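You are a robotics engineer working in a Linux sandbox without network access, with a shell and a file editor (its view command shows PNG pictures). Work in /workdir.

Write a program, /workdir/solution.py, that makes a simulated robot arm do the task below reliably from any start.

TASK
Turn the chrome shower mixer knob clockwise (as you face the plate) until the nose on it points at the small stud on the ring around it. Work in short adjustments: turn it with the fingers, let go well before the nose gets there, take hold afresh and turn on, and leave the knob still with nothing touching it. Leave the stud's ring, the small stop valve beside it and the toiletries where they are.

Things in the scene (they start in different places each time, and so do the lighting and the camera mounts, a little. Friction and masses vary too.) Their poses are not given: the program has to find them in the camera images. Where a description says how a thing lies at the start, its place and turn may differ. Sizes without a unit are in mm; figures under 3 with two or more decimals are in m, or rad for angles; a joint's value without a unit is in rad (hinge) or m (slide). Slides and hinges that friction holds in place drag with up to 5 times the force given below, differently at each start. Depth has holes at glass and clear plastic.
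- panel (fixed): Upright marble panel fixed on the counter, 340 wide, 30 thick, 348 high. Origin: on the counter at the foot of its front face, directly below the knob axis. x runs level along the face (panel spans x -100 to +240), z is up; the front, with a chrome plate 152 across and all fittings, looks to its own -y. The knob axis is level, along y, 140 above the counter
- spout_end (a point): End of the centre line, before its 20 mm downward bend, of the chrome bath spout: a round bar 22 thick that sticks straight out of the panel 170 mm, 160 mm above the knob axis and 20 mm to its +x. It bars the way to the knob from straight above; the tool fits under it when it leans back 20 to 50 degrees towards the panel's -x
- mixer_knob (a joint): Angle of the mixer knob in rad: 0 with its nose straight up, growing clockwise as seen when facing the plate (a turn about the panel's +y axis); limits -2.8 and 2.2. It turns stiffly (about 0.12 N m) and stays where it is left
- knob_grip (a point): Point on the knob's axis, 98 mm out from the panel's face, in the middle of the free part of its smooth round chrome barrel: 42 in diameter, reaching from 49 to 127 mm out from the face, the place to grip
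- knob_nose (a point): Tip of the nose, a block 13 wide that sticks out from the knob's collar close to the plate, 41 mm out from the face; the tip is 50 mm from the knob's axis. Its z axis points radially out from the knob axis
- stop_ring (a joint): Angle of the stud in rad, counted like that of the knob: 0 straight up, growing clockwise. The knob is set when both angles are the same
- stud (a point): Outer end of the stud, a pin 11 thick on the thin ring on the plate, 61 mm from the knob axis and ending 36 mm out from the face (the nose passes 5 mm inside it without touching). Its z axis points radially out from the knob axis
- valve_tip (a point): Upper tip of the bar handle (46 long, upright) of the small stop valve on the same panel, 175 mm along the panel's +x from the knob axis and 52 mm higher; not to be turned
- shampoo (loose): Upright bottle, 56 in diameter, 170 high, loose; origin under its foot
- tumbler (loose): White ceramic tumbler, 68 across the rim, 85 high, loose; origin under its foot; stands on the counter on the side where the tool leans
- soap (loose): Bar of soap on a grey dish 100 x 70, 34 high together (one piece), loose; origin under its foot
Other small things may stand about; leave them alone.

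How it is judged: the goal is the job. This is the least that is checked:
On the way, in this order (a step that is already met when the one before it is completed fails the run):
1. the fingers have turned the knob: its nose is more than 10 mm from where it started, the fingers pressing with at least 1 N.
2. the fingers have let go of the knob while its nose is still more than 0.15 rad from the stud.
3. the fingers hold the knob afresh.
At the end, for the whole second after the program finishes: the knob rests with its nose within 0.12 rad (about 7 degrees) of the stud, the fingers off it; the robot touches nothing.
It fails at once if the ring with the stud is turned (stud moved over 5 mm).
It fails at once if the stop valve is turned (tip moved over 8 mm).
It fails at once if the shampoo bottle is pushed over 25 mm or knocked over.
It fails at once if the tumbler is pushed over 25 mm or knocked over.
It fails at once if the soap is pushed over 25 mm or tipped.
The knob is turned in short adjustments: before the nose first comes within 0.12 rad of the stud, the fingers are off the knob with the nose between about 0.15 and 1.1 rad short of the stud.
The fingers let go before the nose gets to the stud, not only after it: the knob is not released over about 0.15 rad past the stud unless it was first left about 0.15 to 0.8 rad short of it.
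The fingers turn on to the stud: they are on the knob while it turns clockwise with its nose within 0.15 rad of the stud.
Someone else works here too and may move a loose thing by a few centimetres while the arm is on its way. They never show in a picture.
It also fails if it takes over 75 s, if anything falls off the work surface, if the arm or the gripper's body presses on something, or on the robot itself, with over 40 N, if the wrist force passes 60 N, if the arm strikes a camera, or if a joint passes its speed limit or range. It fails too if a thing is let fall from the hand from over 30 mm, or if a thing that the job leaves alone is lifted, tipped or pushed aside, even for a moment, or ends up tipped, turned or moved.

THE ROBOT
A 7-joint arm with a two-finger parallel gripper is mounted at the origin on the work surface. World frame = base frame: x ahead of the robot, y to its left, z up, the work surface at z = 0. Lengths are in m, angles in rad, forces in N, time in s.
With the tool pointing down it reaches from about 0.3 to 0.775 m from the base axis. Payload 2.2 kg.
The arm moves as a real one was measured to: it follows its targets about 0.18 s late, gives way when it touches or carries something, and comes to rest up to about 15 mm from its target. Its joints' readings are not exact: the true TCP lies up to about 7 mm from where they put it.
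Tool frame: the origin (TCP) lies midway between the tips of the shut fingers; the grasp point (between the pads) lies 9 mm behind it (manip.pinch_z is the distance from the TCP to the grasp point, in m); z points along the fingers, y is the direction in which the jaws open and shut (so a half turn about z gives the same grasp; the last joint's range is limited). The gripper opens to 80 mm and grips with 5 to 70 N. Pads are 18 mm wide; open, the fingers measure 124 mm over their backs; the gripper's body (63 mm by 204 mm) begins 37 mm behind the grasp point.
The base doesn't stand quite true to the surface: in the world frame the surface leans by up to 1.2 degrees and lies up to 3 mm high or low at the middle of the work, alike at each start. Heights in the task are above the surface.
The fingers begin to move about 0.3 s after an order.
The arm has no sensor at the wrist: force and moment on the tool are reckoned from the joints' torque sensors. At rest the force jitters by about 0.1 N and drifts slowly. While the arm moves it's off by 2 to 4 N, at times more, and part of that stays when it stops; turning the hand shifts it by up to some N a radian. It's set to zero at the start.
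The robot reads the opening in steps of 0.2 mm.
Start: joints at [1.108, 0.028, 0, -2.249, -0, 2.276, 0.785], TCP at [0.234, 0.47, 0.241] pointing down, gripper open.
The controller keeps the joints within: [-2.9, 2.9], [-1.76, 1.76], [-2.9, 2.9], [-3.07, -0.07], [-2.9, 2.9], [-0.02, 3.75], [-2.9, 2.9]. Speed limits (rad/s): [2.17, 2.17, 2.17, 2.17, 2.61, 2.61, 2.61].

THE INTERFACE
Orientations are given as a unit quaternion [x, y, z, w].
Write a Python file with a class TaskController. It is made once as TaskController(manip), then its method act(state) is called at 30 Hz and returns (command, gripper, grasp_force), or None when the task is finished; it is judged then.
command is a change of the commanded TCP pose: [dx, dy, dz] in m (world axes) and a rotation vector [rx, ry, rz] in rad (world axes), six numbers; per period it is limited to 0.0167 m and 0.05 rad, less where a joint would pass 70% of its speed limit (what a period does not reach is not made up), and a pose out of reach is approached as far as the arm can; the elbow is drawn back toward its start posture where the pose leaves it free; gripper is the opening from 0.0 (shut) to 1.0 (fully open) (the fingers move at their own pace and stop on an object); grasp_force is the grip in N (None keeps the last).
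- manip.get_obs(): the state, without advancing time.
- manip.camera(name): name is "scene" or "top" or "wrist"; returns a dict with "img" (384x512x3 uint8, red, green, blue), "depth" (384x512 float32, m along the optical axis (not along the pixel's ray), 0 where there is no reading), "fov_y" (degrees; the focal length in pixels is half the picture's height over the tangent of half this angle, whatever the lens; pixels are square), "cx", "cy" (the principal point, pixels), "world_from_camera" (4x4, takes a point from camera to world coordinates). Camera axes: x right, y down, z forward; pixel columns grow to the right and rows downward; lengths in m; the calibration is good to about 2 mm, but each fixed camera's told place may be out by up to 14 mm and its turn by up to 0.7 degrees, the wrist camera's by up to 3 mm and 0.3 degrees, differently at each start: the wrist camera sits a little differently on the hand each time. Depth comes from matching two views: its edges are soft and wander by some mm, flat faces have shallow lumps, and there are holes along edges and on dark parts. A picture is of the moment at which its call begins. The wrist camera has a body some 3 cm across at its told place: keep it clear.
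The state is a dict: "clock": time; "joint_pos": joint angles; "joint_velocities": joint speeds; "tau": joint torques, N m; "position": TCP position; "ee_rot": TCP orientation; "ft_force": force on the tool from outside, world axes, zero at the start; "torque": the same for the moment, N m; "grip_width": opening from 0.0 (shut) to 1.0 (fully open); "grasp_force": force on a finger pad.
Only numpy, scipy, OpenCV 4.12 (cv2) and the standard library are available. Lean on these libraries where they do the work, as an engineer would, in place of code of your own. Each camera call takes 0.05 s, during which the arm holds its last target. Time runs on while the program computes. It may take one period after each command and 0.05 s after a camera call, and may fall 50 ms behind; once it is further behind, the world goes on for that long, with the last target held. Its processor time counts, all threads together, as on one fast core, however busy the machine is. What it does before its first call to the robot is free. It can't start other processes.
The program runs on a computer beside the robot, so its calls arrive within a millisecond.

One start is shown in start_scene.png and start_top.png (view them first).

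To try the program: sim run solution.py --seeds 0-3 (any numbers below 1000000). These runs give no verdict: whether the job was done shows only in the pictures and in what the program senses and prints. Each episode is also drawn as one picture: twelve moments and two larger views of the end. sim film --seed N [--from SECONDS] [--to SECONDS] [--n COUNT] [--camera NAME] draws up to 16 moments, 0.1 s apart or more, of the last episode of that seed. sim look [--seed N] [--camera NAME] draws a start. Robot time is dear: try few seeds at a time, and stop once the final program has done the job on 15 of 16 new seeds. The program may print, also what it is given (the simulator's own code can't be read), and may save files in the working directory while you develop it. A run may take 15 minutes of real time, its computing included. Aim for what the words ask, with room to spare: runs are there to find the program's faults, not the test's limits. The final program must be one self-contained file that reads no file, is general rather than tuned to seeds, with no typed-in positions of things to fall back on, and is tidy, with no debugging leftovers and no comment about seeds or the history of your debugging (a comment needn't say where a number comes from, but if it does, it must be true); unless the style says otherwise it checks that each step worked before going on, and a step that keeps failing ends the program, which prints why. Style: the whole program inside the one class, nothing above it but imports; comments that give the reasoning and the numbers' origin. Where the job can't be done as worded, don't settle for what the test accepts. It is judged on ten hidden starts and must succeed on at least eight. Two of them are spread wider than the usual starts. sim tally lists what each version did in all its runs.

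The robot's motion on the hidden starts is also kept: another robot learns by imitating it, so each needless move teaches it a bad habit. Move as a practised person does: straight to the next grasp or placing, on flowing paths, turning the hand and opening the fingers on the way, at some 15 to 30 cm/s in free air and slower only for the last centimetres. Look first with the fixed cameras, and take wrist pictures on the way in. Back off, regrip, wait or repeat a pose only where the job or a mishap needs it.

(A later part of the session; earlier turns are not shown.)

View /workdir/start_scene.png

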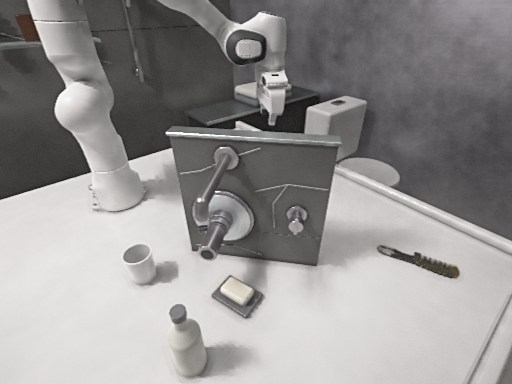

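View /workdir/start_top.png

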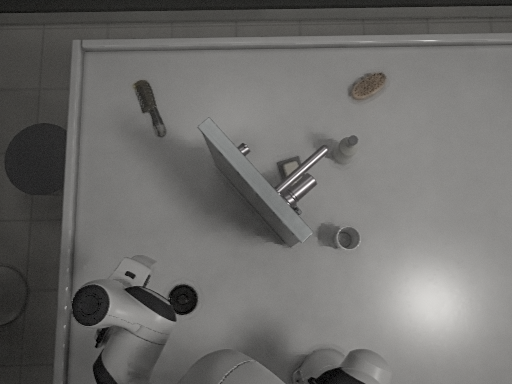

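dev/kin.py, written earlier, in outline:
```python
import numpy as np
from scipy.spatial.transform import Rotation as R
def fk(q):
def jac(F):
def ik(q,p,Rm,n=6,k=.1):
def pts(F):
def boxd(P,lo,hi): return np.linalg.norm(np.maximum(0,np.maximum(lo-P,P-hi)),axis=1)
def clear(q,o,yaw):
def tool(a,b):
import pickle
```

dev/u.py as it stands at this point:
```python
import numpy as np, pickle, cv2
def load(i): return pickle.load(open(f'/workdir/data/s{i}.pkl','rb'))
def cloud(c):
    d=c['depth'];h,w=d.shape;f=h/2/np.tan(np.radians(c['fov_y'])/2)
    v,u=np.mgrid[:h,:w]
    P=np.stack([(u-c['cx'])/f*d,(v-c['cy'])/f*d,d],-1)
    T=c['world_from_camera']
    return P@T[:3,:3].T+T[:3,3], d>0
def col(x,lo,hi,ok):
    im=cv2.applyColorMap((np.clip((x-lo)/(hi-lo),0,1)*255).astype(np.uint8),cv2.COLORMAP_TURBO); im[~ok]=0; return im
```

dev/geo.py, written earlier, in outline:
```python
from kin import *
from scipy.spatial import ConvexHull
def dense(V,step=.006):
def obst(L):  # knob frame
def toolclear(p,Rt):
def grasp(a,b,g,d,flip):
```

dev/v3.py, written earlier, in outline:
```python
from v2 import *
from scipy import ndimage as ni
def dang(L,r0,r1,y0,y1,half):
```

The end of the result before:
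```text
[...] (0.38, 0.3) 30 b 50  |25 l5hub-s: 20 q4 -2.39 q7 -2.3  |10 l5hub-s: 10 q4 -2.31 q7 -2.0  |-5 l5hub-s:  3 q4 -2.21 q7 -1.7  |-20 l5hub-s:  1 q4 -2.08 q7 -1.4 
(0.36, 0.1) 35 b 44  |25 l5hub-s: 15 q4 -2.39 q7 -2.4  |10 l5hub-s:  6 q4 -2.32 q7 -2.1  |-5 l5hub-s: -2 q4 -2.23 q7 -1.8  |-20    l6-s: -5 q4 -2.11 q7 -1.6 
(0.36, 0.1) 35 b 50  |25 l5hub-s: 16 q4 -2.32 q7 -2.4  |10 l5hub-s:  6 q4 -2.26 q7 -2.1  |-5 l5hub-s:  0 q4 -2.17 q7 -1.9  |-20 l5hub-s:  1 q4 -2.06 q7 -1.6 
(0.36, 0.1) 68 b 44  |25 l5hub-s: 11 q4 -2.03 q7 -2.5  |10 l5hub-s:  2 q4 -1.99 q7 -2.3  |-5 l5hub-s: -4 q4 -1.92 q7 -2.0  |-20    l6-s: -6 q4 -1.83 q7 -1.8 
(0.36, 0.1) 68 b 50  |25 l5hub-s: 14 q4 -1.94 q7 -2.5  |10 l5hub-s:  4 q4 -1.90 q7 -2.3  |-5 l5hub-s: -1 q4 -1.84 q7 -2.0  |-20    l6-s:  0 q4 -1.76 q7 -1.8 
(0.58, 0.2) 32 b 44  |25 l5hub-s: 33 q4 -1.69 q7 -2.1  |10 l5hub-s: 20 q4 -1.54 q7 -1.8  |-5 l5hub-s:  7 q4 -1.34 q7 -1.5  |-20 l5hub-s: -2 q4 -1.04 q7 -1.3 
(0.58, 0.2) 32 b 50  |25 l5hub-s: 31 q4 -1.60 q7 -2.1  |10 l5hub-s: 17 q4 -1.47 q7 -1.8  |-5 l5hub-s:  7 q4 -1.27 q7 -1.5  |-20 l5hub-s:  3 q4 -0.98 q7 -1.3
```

```bash
cd /workdir/dev; cat > id.py <<'E'
from kin import *
np.set_printoptions(suppress=True,linewidth=200,precision=4)
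from scipy.signal import savgol_filter as sg
runs=[]
for h in ('0.451','0.522','0.474','0.370'):
    lg=pickle.load(open(f'../data/e1_{h}.pkl','rb'))['log'];runs.append([(l[0],l[1],l[2],False) for l in lg])
lg=rd('57182')['log'];p=lg[0]['st']['position'];Rm=R.from_quat(lg[0]['st']['ee_rot']);r=[]
for l in lg:
    p=p+l['cmd'][:3];Rm=R.from_rotvec(l['cmd'][3:])*Rm;r.append((l['st'],p,Rm.as_matrix(),l['hold']))
runs.append(r)
from scipy.spatial.transform import Slerp
for delay in (0,.05,.1,.15):
  A=[];B=[];ID=[]
  for k,r in enumerate(runs):
    t=np.array([x[0]['clock'] for x in r]);C=np.array([x[1] for x in r]);S=Slerp(t,R.from_matrix([x[2] for x in r]))
    V=np.array([x[0]['joint_velocities'] for x in r]);Q=np.array([x[0]['joint_pos'] for x in r]);Ac=np.gradient(sg(V,7,2,axis=0),t,axis=0);s=np.zeros(7)
    for i,x in enumerate(r):
        if i: s=np.clip(s+(Q[i]-Q[i-1])/.002,-1,1)
        if t[i]<.5 or x[3]: continue
        J=jac(fk(Q[i]));tt=t[i]-delay
        e=np.r_[[np.interp(tt,t,C[:,j]) for j in range(3)]-x[0]['position'],(S(tt)*R.from_quat(x[0]['ee_rot']).inv()).as_rotvec()];W=np.array([1,1,1,.2,.2,.2])
        A.append(np.hstack([J*V[i],J*s,J*Ac[i],J])*W[:,None]);B.append(e*W);ID.append(k)
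  A=np.array(A);B=np.array(B);A2=A.reshape(-1,28);c=np.linalg.solve(A2.T@A2+1e-4*np.eye(28),A2.T@B.ravel());res=B-A@c
  print(delay,'rms mm',res.std(0)*1e3,[round(res[np.array(ID)==k].std()*1e3,2) for k in range(5)]);print(c.reshape(4,7))
E
python3 id.py; cat > f1.py <<'E'
from u import *
from scipy.spatial.transform import Rotation as R
rows=[]
for i in (0,1,4,7):
    d=load(i);st=d['st'];c=d['wrist'];P,ok=cloud(c);L=(P-st['position'])@R.from_quat(st['ee_rot']).as_matrix()*1e3
    cr=(slice(264,384),slice(340,500));up=lambda im:cv2.resize(im[cr],None,fx=3,fy=3,interpolation=cv2.INTER_NEAREST)
    im=np.zeros((360,480,3),np.uint8);m=ok&(L[...,2]<15)
    for p in L[m]: im[np.clip(int(180-p[0]*7),0,359),np.clip(int(360+p[2]*7),0,479)]=(0,255,255) if p[1]>0 else (255,100,255)
    cv2.line(im,(360,0),(360,360),(255,255,255));cv2.line(im,(0,117),(480,117),(255,255,255))
    rows.append(np.hstack([up(c['img'][...,::-1]),up(col(L[...,0],-12,14,ok)),up(col(L[...,2],-30,5,ok)),im]))
cv2.imwrite('../m.png',np.vstack(rows))
E
python3 f1.py
```

View /workdir/m.png

```text
0 rms mm [4.7162 2.5609 4.3637 2.3991 2.1791 1.9589] [np.float64(3.2), np.float64(3.57), np.float64(2.84), np.float64(2.83), np.float64(3.61)]
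[[ 0.2007  0.2329  0.2024  0.2593  0.1983  0.275   0.2292]
 [ 0.0005  0.0032  0.0016  0.0043  0.0033  0.0035  0.0166]
 [ 0.0104  0.0194  0.0092  0.0212  0.0018  0.0133  0.0052]
 [-0.0036 -0.0118  0.0029 -0.015   0.0319  0.0094 -0.0228]]
0.05 rms mm [4.2892 2.0308 3.504  2.0273 2.0116 1.5221] [np.float64(2.7), np.float64(3.18), np.float64(2.39), np.float64(2.32), np.float64(3.07)]
[[ 0.1545  0.1849  0.1553  0.2102  0.1534  0.2178  0.1797]
 [ 0.001   0.0037  0.001   0.0046  0.0095  0.0051  0.0182]
 [ 0.0053  0.0138  0.0039  0.0145 -0.001   0.0073  0.0004]
 [-0.0062 -0.0109  0.0062 -0.0128  0.0256  0.0071 -0.0215]]
0.1 rms mm [3.9727 1.7409 3.1265 1.7943 1.9502 1.2381] [np.float64(2.45), np.float64(2.93), np.float64(2.15), np.float64(2.08), np.float64(2.77)]
[[ 0.109   0.1385  0.107   0.1615  0.1092  0.162   0.1305]
 [ 0.0017  0.0038  0.0008  0.0051  0.0147  0.0065  0.0194]
 [ 0.0011  0.0086 -0.0009  0.0086 -0.0036  0.0017 -0.004 ]
 [-0.0071 -0.0099  0.0082 -0.011   0.0202  0.0053 -0.0209]]
0.15 rms mm [3.7936 1.5679 2.9343 1.6898 1.9611 1.1125] [np.float64(2.34), np.float64(2.77), np.float64(2.01), np.float64(1.99), np.float64(2.64)]
[[ 0.0622  0.0916  0.0566  0.1115  0.0635  0.1062  0.08  ]
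 [ 0.0022  0.0038  0.0011  0.0055  0.0187  0.0078  0.0204]
 [-0.002   0.0046 -0.0038  0.0043 -0.0053 -0.0024 -0.007 ]
 [-0.0077 -0.0091  0.0095 -0.0098  0.0161  0.004  -0.0208]]
```

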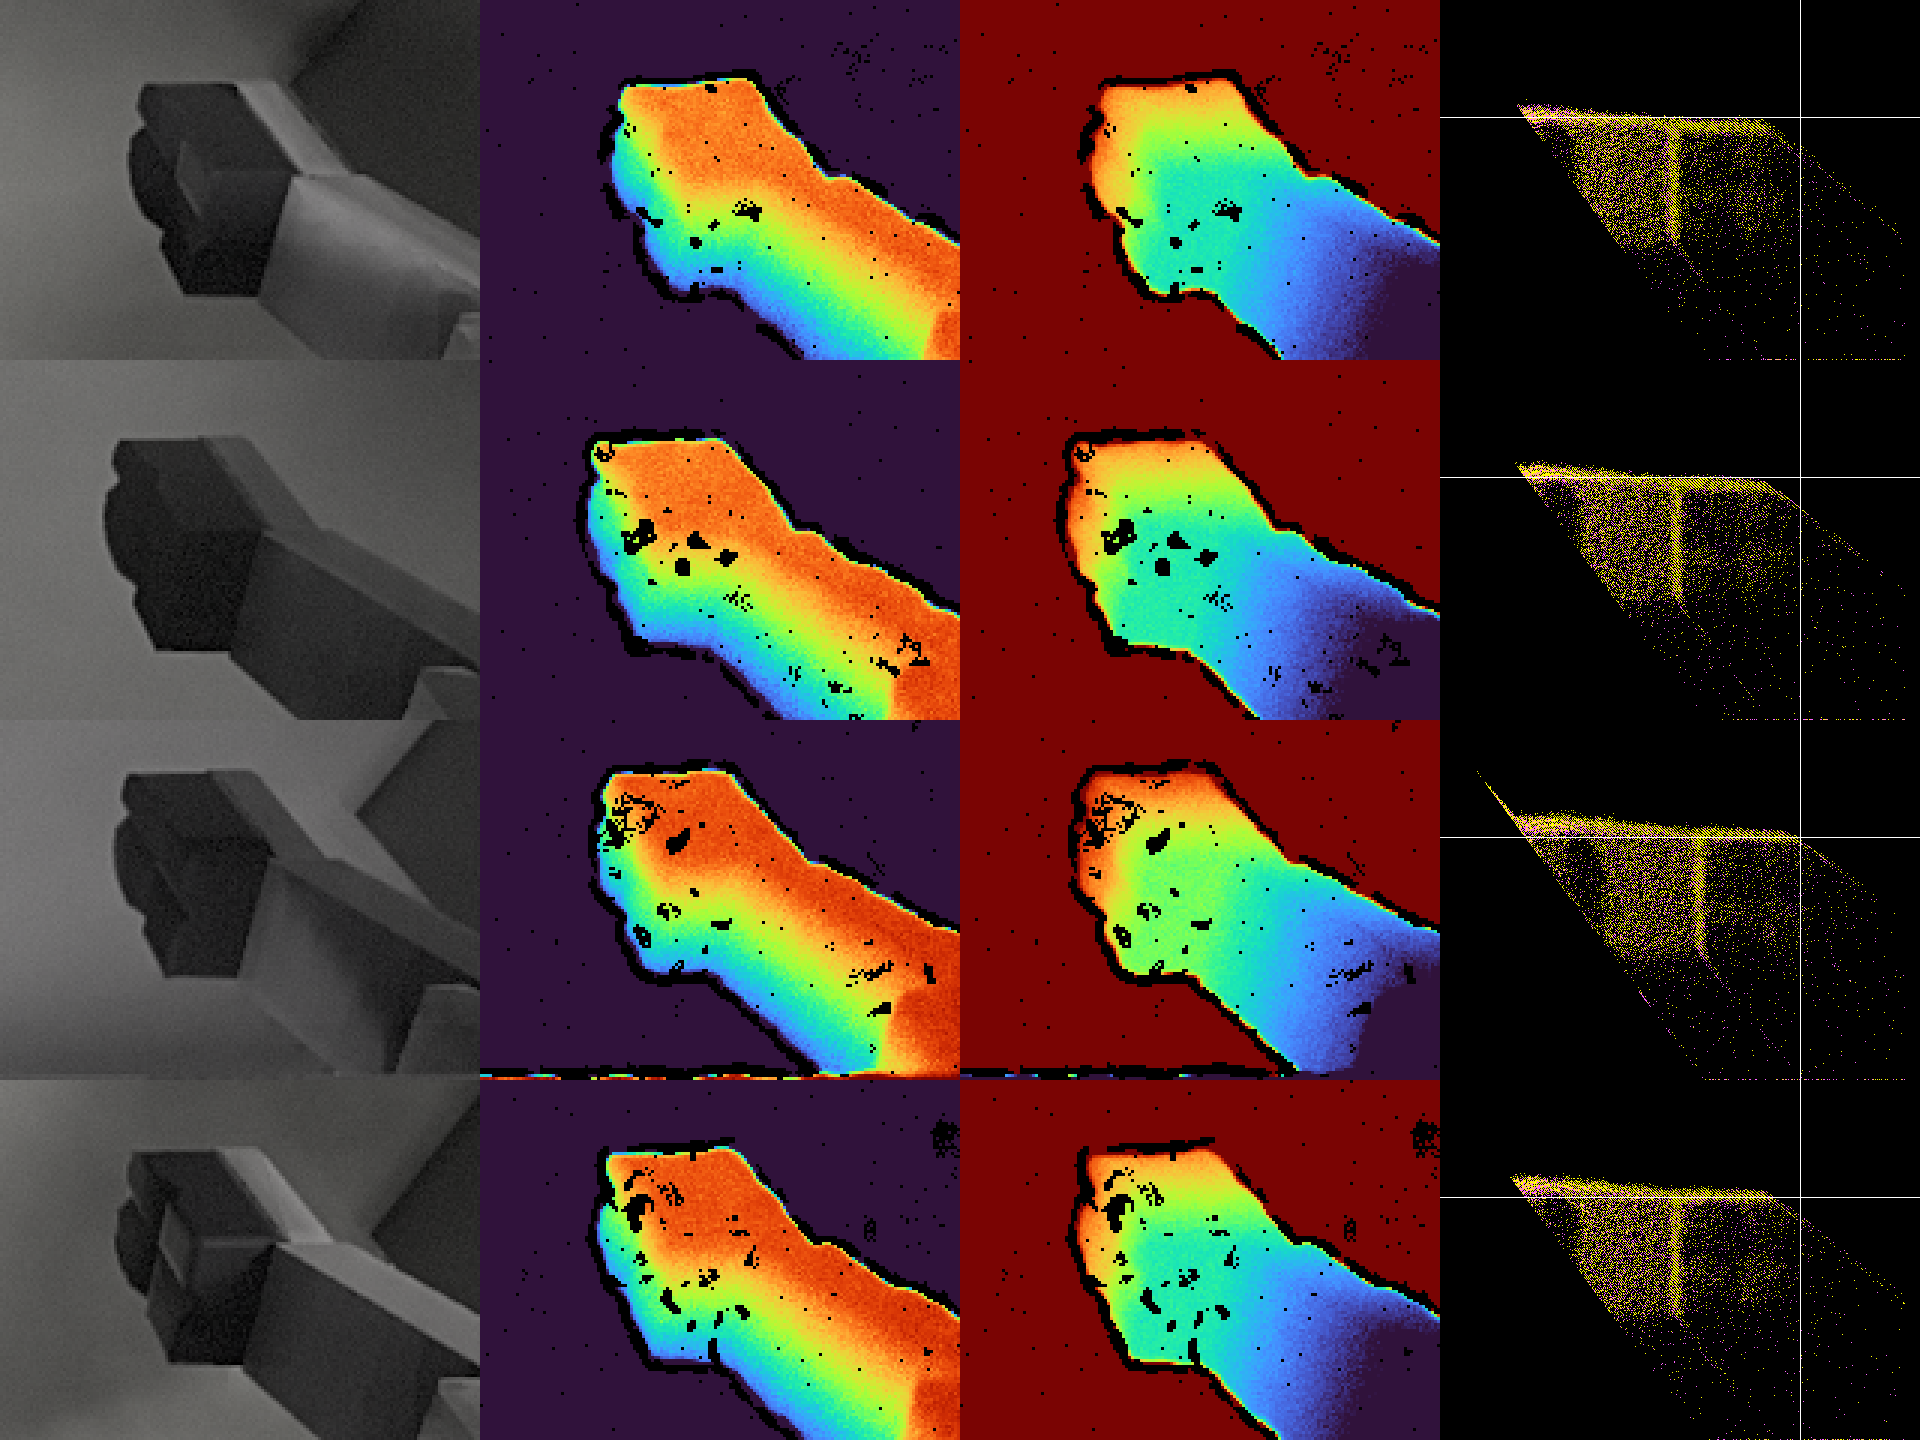

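```bash
cd /workdir/dev; cat > f2.py <<'E'
from u import *
from scipy.spatial.transform import Rotation as R
for i in range(12):
    d=load(i);st=d['st'];c=d['wrist'];P,ok=cloud(c);L=(P[ok]-st['position'])@R.from_quat(st['ee_rot']).as_matrix()*1e3
    x,y,z=L.T;out=[]
    for sg in(1,-1):
        m=(abs(x)<4)&(abs(sg*y-46)<3)&(abs(z+17.6)<5);m2=(x>3)&(x<15)&(abs(sg*y-47)<3)&(abs(z+9)<4)
        m3=(abs(x)<5)&(abs(sg*y-56)<12)&(abs(z+27)<3)
        out+=[m.sum(),np.median(z[m]).round(1),np.median(x[m2]).round(1),np.median(y[m3]).round(1)]
    print(i,*out)
E
python3 f2.py; cat > id2.py <<'E'
from geo import *
from scipy.optimize import least_squares
from scipy.signal import lfilter
np.set_printoptions(suppress=True,linewidth=200,precision=4)
runs=[]
for h in ('0.451','0.522','0.474','0.370'):
    lg=pickle.load(open(f'../data/e1_{h}.pkl','rb'))['log'];runs.append([(l[0],l[1],l[2],False) for l in lg])
lg=rd('57182')['log'];p=lg[0]['st']['position'];Rm=R.from_quat(lg[0]['st']['ee_rot']);r=[]
for l in lg:
    p=p+l['cmd'][:3];Rm=R.from_rotvec(l['cmd'][3:])*Rm;r.append((l['st'],p,Rm.as_matrix(),l['hold']))
runs.append(r);DD=[]
for r in runs:
    t=np.array([x[0]['clock'] for x in r]);Q=np.array([x[0]['joint_pos'] for x in r]);q3=np.interp(t+.2,t,Q[:,2])
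    T=np.array([ik3(np.array([np.interp(t[i]+.2,t,Q[:,j]) for j in range(7)]),x[1],x[2],q3[i],5)[0] for i,x in enumerate(r)])
    DD.append((t,Q,T,np.array([x[3] for x in r])))
def sim(t,T,p):
    tt=np.arange(0,t[-1],.005);u=np.interp(tt-p[0],t,T);y=np.empty(len(tt));s=u[0];a=.005/(p[1]+.005)
    for i,v in enumerate(u):
        e=v+p[3]-s;s+=a*(e-np.clip(e,-p[2],p[2]));y[i]=s
    return np.interp(t,tt,y)
im=np.zeros((7*200,1500,3),np.uint8);import cv2
for j in range(7):
    f=lambda p:np.concatenate([(sim(t,T[:,j],p)-Q[:,j])[~H&(t>.5)] for t,Q,T,H in DD])
    s=least_squares(f,[.1,.1,.005,0],bounds=([0,0,0,-1],[1,1,1,1]),diff_step=1e-2,x_scale=[.1,.1,.01,.01]);print(j+1,s.x,s.fun.std())
    t,Q,T,H=DD[-1];e=np.interp(t-s.x[0]-s.x[1],t,T[:,j])-Q[:,j];V=np.gradient(Q[:,j],t)
    cv2.line(im,(0,100+200*j),(1500,100+200*j),(90,90,90))
    for v,c in((e*2000,(0,255,255)),(V*80,(255,128,0)),((sim(t,T[:,j],s.x)-Q[:,j])*2000,(0,0,255))): cv2.polylines(im,[np.c_[t*165,100+200*j-v].astype(np.int32)],False,c)
cv2.imwrite('../m.png',im)
E
python3 id2.py
```

View /workdir/m.png

```text
0 425 -18.3 7.6 52.9 416 -18.8 7.6 -52.4
1 444 -19.8 7.9 50.0 399 -17.4 7.8 -56.1
2 482 -17.0 6.2 53.2 338 -16.3 6.4 -54.8
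3 485 -18.5 9.1 52.3 359 -18.4 9.0 -53.7
4 467 -15.1 9.4 53.6 339 -14.5 9.0 -55.2
5 471 -16.4 10.8 53.4 333 -16.1 11.3 -54.0
6 377 -19.3 9.1 52.3 420 -19.5 9.2 -52.6
7 506 -19.0 9.2 51.1 363 -17.7 9.1 -55.3
8 423 -19.8 8.3 50.6 320 -17.6 8.3 -55.3
9 412 -18.1 8.9 53.2 399 -17.9 8.7 -53.0
10 529 -19.3 7.7 50.8 309 -16.3 7.7 -56.2
11 484 -17.4 6.6 52.9 393 -16.4 6.7 -54.0
1 [0.0714 0.1407 0.0008 0.0001] 0.004384024784421058
2 [0.1349 0.1354 0.0092 0.0115] 0.010332143796370931
3 [ 0.2     0.      0.     -0.0001] 0.00019752170294606522
4 [0.1259 0.2159 0.01   0.0086] 0.012393772046802134
5 [ 0.1061  0.1194  0.0233 -0.0079] 0.007686329775292301
6 [ 0.192   0.0318  0.0053 -0.0061] 0.012415005038301992
7 [0.0895 0.1408 0.0282 0.0155] 0.0057225078811134564
```

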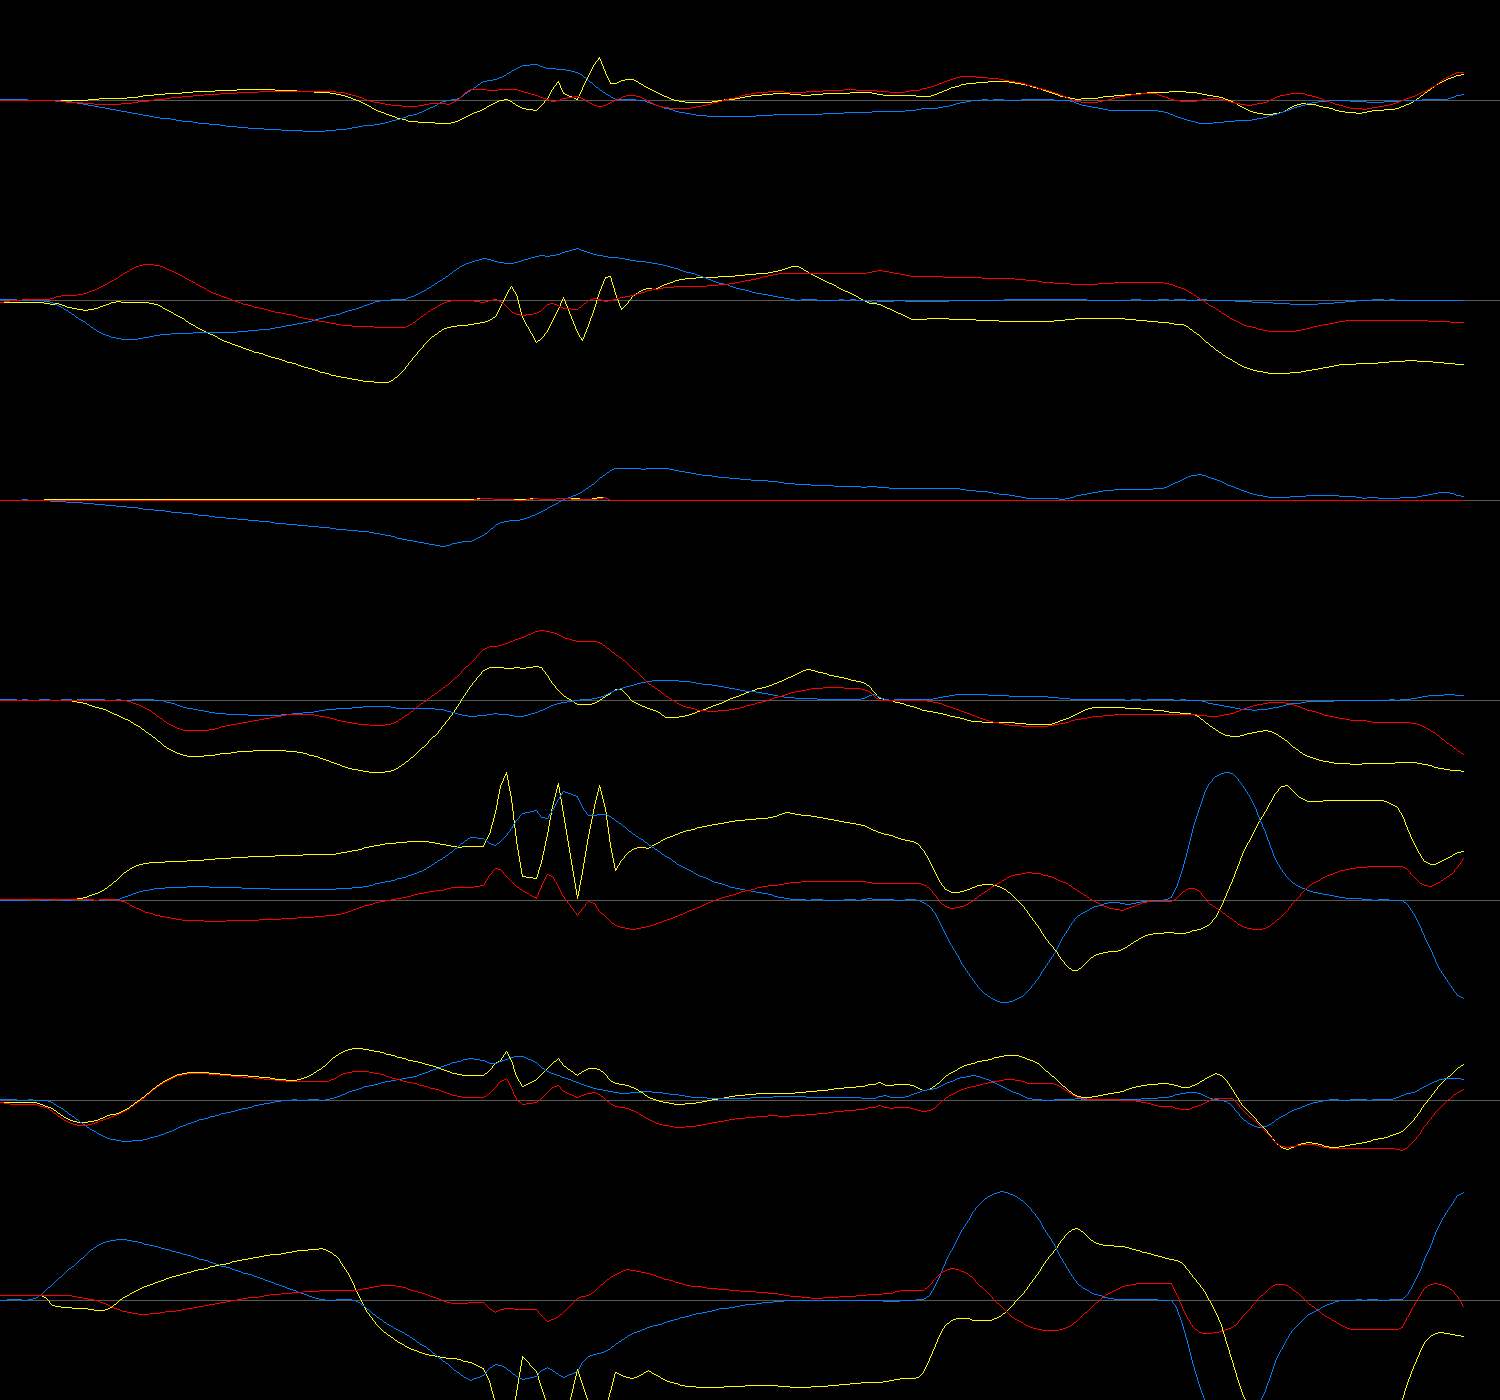

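```bash
cd /workdir/dev; cat > v6.py <<'E'
from v3 import *
def boxfit(L,h=.005,w=.0065):
    r=np.hypot(L[:,0],L[:,2]);a=np.arctan2(L[:,0],L[:,2]);m=(r>.032)&(r<.047)&(abs(-L[:,1]-.043)<.006)
    r,a,y=r[m],a[m],-L[m,1]
    def f(p):
        q=np.c_[abs(r*np.sin(a-p[0]))-w,abs(y-.041)-h];return np.linalg.norm(np.maximum(q,0),axis=1)+np.minimum(q.max(1),0)
    s=least_squares(f,[np.median(a)],loss='cauchy',f_scale=.001,x_scale=.05);return s.x[0],np.median(abs(s.fun))*1e3
def edges(c,o,Rp,a):
    g=cv2.cvtColor(c['img'],cv2.COLOR_RGB2GRAY).astype(float)
    for it in range(2):
        T,Rr=np.meshgrid(np.linspace(-.018,.018,145),np.linspace(.036,.045,10))
        uv=proj(c,o+np.stack([T,T*0-.041,Rr],-1)@R.from_rotvec([0,a,0]).as_matrix().T@Rp.T)
        p=ni.map_coordinates(g,[uv[...,1],uv[...,0]],order=1).mean(0);d=ni.gaussian_filter1d(p,2,order=1)
        i=np.argmin(d[:56]);j=88+np.argmax(d[88:]);a+=(T[0,i]+T[0,j])/2/.0405
    return a,(T[0,j]-T[0,i])*1e3,-d[i],d[j]
for h in ('0.451','0.522','0.474','0.370'):
    D=pickle.load(open(f'../data/e1_{h}.pkl','rb'));o0=D['o']+[0,0,.14]
    for i in range(1,7):
        c=D['pics'][i][1];P,ok=cloud(c);o,Rp,*_=refine(P[ok],o0,D['Rp']);L=(P[ok]-o)@Rp
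        n=dang(L,.033,.05,.041,.055,.3)[0];s=dang(L,.054,.069,.027,.042,.2)[0];b=boxfit(L)
        print(h,i,'mean %.3f'%n,'box',np.round(b,3),np.round(boxfit(L,.004),3),np.round(boxfit(L,.006),3),'img',np.round(edges(c,o,Rp,b[0]),3),'stud %.3f'%s)
E
python3 v6.py
```

```text
0.451 1 mean -1.688 box [-1.793  0.516] [-1.793  0.797] [-1.794  0.572] img [-1.889 13.25   4.741  3.53 ] stud -0.570
0.451 2 mean -1.703 box [-1.774  0.595] [-1.772  1.118] [-1.777  0.526] img [-1.867 12.5    5.233  6.555] stud -0.583
0.451 3 mean -1.708 box [-1.779  0.569] [-1.778  1.02 ] [-1.782  0.506] img [-1.85  12.25   6.46   7.796] stud -0.577
0.451 4 mean -1.711 box [-1.788  0.828] [-1.785  1.378] [-1.789  0.495] img [-1.84  12.     7.858  8.78 ] stud -0.573
0.451 5 mean -1.723 box [-1.791  0.85 ] [-1.791  1.632] [-1.793  0.439] img [-1.838 12.     9.485  8.916] stud -0.578
0.451 6 mean -1.716 box [-1.77   0.632] [-1.768  1.281] [-1.772  0.469] img [-1.828 12.25  10.766  6.347] stud -0.580
0.522 1 mean -2.101 box [-2.196  0.635] [-2.195  0.966] [-2.199  0.5  ] img [-2.227 30.     1.257  2.368] stud -0.641
0.522 2 mean -2.112 box [-2.19   0.543] [-2.19   0.936] [-2.193  0.576] img [-2.172 23.     3.737  4.207] stud -0.655
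0.522 3 mean -2.119 box [-2.193  0.617] [-2.19   1.173] [-2.194  0.508] img [-2.18  21.25   2.489  5.09 ] stud -0.662
0.522 4 mean -2.128 box [-2.199  0.879] [-2.197  1.528] [-2.2    0.476] img [-2.181 19.5    3.845  6.294] stud -0.659
0.522 5 mean -2.122 box [-2.192  0.614] [-2.19   1.119] [-2.194  0.516] img [-2.186 19.25   4.357  7.467] stud -0.647
0.522 6 mean -2.143 box [-2.201  0.624] [-2.2    1.323] [-2.203  0.47 ] img [-2.188 18.25   5.96   8.975] stud -0.661
0.474 1 mean -1.626 box [-1.718  0.962] [-1.715  1.416] [-1.72   0.652] img [-1.727 23.75   3.401  4.459] stud -0.469
0.474 2 mean -1.619 box [-1.703  0.919] [-1.704  1.545] [-1.705  0.592] img [-1.713 20.5    3.109  5.66 ] stud -0.449
0.474 3 mean -1.639 box [-1.699  0.631] [-1.697  1.152] [-1.701  0.598] img [-1.718 19.5    4.11   5.993] stud -0.468
0.474 4 mean -1.640 box [-1.702  0.699] [-1.7    1.379] [-1.704  0.517] img [-1.714 18.     6.318  6.461] stud -0.469
0.474 5 mean -1.645 box [-1.705  0.672] [-1.703  1.401] [-1.707  0.414] img [-1.711 17.5    7.586  6.612] stud -0.474
0.474 6 mean -1.654 box [-1.711  0.676] [-1.709  1.444] [-1.713  0.428] img [-1.705 17.     9.701  6.554] stud -0.471
0.370 1 mean -1.999 box [-2.102  0.753] [-2.097  0.971] [-2.106  0.758] img [-2.087 23.5    2.29   6.343] stud -0.484
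0.370 2 mean -2.037 box [-2.121  0.625] [-2.118  1.242] [-2.124  0.506] img [-2.105 21.75   5.179  7.847] stud -0.486
0.370 3 mean -2.051 box [-2.139  0.684] [-2.141  1.22 ] [-2.14  0.59] img [-2.096 20.75   4.149  8.78 ] stud -0.497
0.370 4 mean -2.045 box [-2.106  0.735] [-2.104  1.364] [-2.109  0.507] img [-2.1   20.     6.826  9.322] stud -0.499
0.370 5 mean -2.048 box [-2.113  0.653] [-2.112  1.222] [-2.115  0.461] img [-2.101 19.     6.728 10.767] stud -0.495
0.370 6 mean -2.049 box [-2.108  0.656] [-2.107  1.29 ] [-2.111  0.58 ] img [-2.102 18.     8.014 10.584] stud -0.495
```

```bash
cd /workdir; cat > dev/e3.py <<'E'
import importlib.util, pickle, numpy as np
spec=importlib.util.spec_from_file_location('sol','/workdir/solution.py');sol=importlib.util.module_from_spec(spec);spec.loader.exec_module(sol)
Rot=sol.Rotation
class TaskController(sol.TaskController):
    def run(s):
        s.target = s.state["position"], Rot.from_quat(s.state["ee_rot"])
        s.seen = s.frame = s.find_panel();o,T=s.frame
        w=s.way_over_panel();a,b=np.radians([44,15]);cam=np.array([.0803,-.0086,-.0916])
        off=s.hand(0,a,b).apply(cam+[0,0,.0088])
        yield from s.follow([w[0],w[1],np.r_[.04,.14,.3,0.3,.4,.1],np.r_[np.array([.04,-.01,.32])-off,0,a,b]])
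        yield from s.wait(.7)
        P=T.inv().apply(s.cloud(s.manip.camera('wrist'))[0]-o)
        m=(abs(P[:,2]-.208)<.02)&(P[:,0]>.06)&(P[:,0]<.2)&(abs(P[:,1]-.015)<.05);P=P[m];P=P[abs(P[:,2]-np.percentile(P[:,2],70))<.003]
        co=np.polyfit(P[:,0],P[:,2],1);z=np.polyval(co,.08);yr=np.percentile(P[:,1],[1,99]);print(len(P),co,z,yr)
        yield from s.follow([s.pose,np.r_[np.array([.08,yr.mean()+.006,z+.04])-off,0,a,b]])
        yield from s.wait(.5);f0=s.state['ft_force'][2]
        for i in range(110):
            s.pose[2]-=.0004
            yield s.step()
            c=T.inv().apply(s.state['position']+Rot.from_quat(s.state['ee_rot']).apply(cam)-o)
            if i%3==0: print('%.1f %.1f'%((c[2]-z)*1e3,s.state['ft_force'][2]-f0),end=' | ',flush=True)
            if s.state['ft_force'][2]-f0>15: break
E
sim run dev/e3.py --seeds 0
```

```text
seed 0: ran (9.97 s)
  peaks (forces smoothed over 0.04 s; joint_speed as a share of its limit): {'wrist_N': 1.16, 'joint_speed': 0.28}
  printed:
    25945 [0.01884398 0.21216221] 0.21366972996698766 [0.00254884 0.03612701]
    40.2 0.9 | 40.1 1.0 | 39.9 2.0 | 39.5 0.9 | 39.2 1.5 | 38.7 1.1 | 37.6 1.2 | 36.1 2.3 | 34.2 0.8 | 32.3 1.0 | 30.4 1.1 | 28.7 -0.1 | 27.2 0.5 | 25.8 0.8 | 24.5 1.8 | 23.4 1.8 | 22.3 2.2 | 21.2 1.3 | 20.0 0.5 | 18.7 2.0 | 17.3 0.4 | 16.0 2.2 | 14.8 1.3 | 13.5 0.7 | 12.3 0.7 | 11.1 1.4 | 9.9 0.8 | 8.6 0.2 | 7.4 1.4 | 6.1 0.7 | 4.8 1.9 | 3.6 1.9 | 2.3 2.7 | 1.1 4.0 | -0.2 3.1 | -1.3 2.4 | -2.2 1.8 | 
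seed 0 drawn, picture: /workdir/pics/film_23_0.png
1 run
```

View /workdir/pics/film_23_0.png

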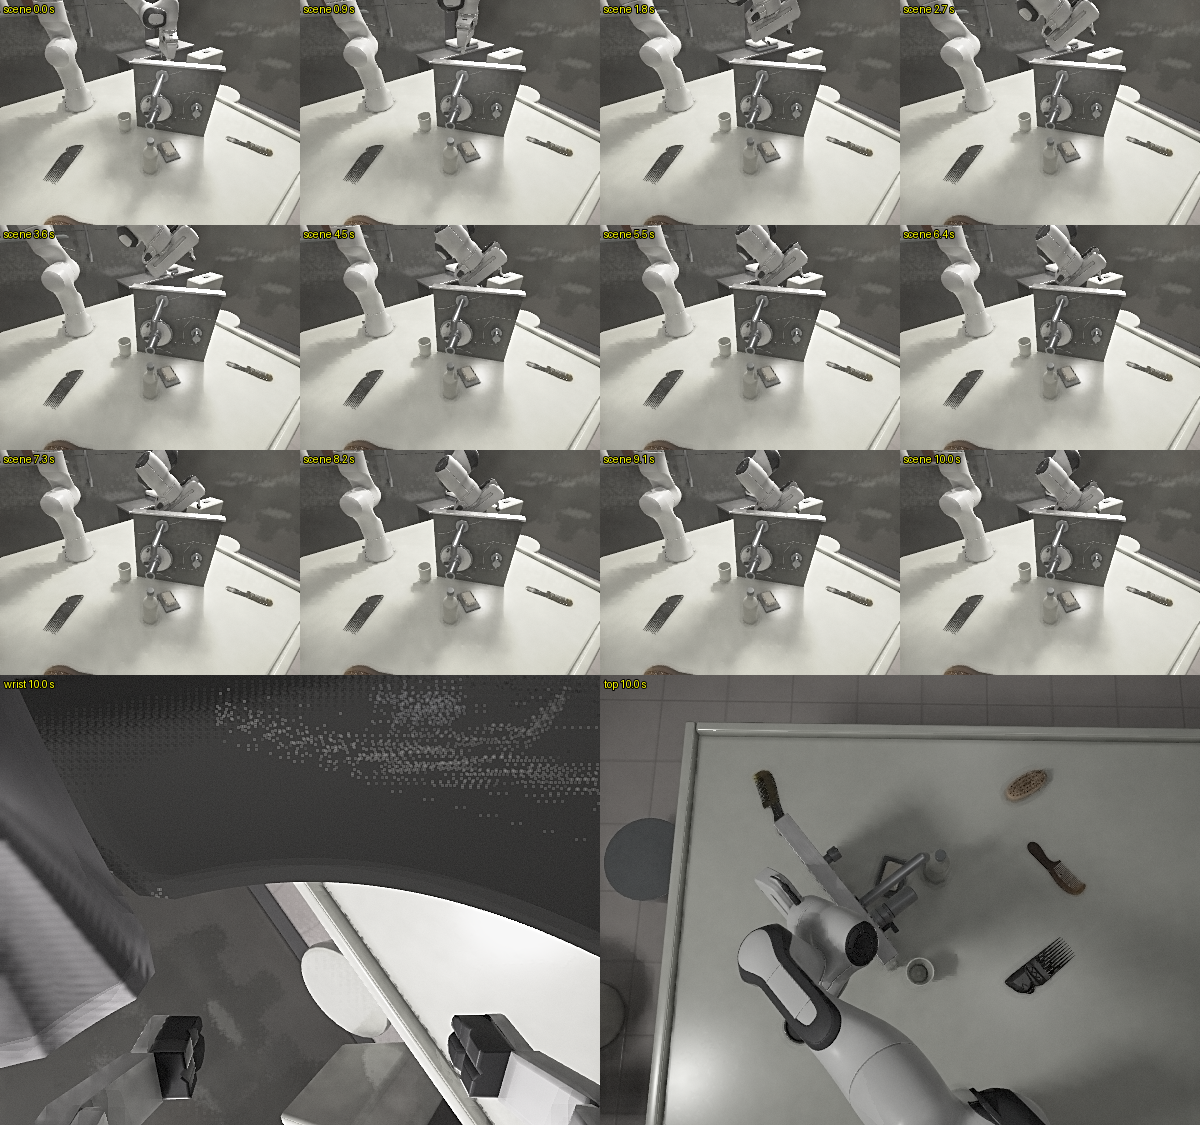

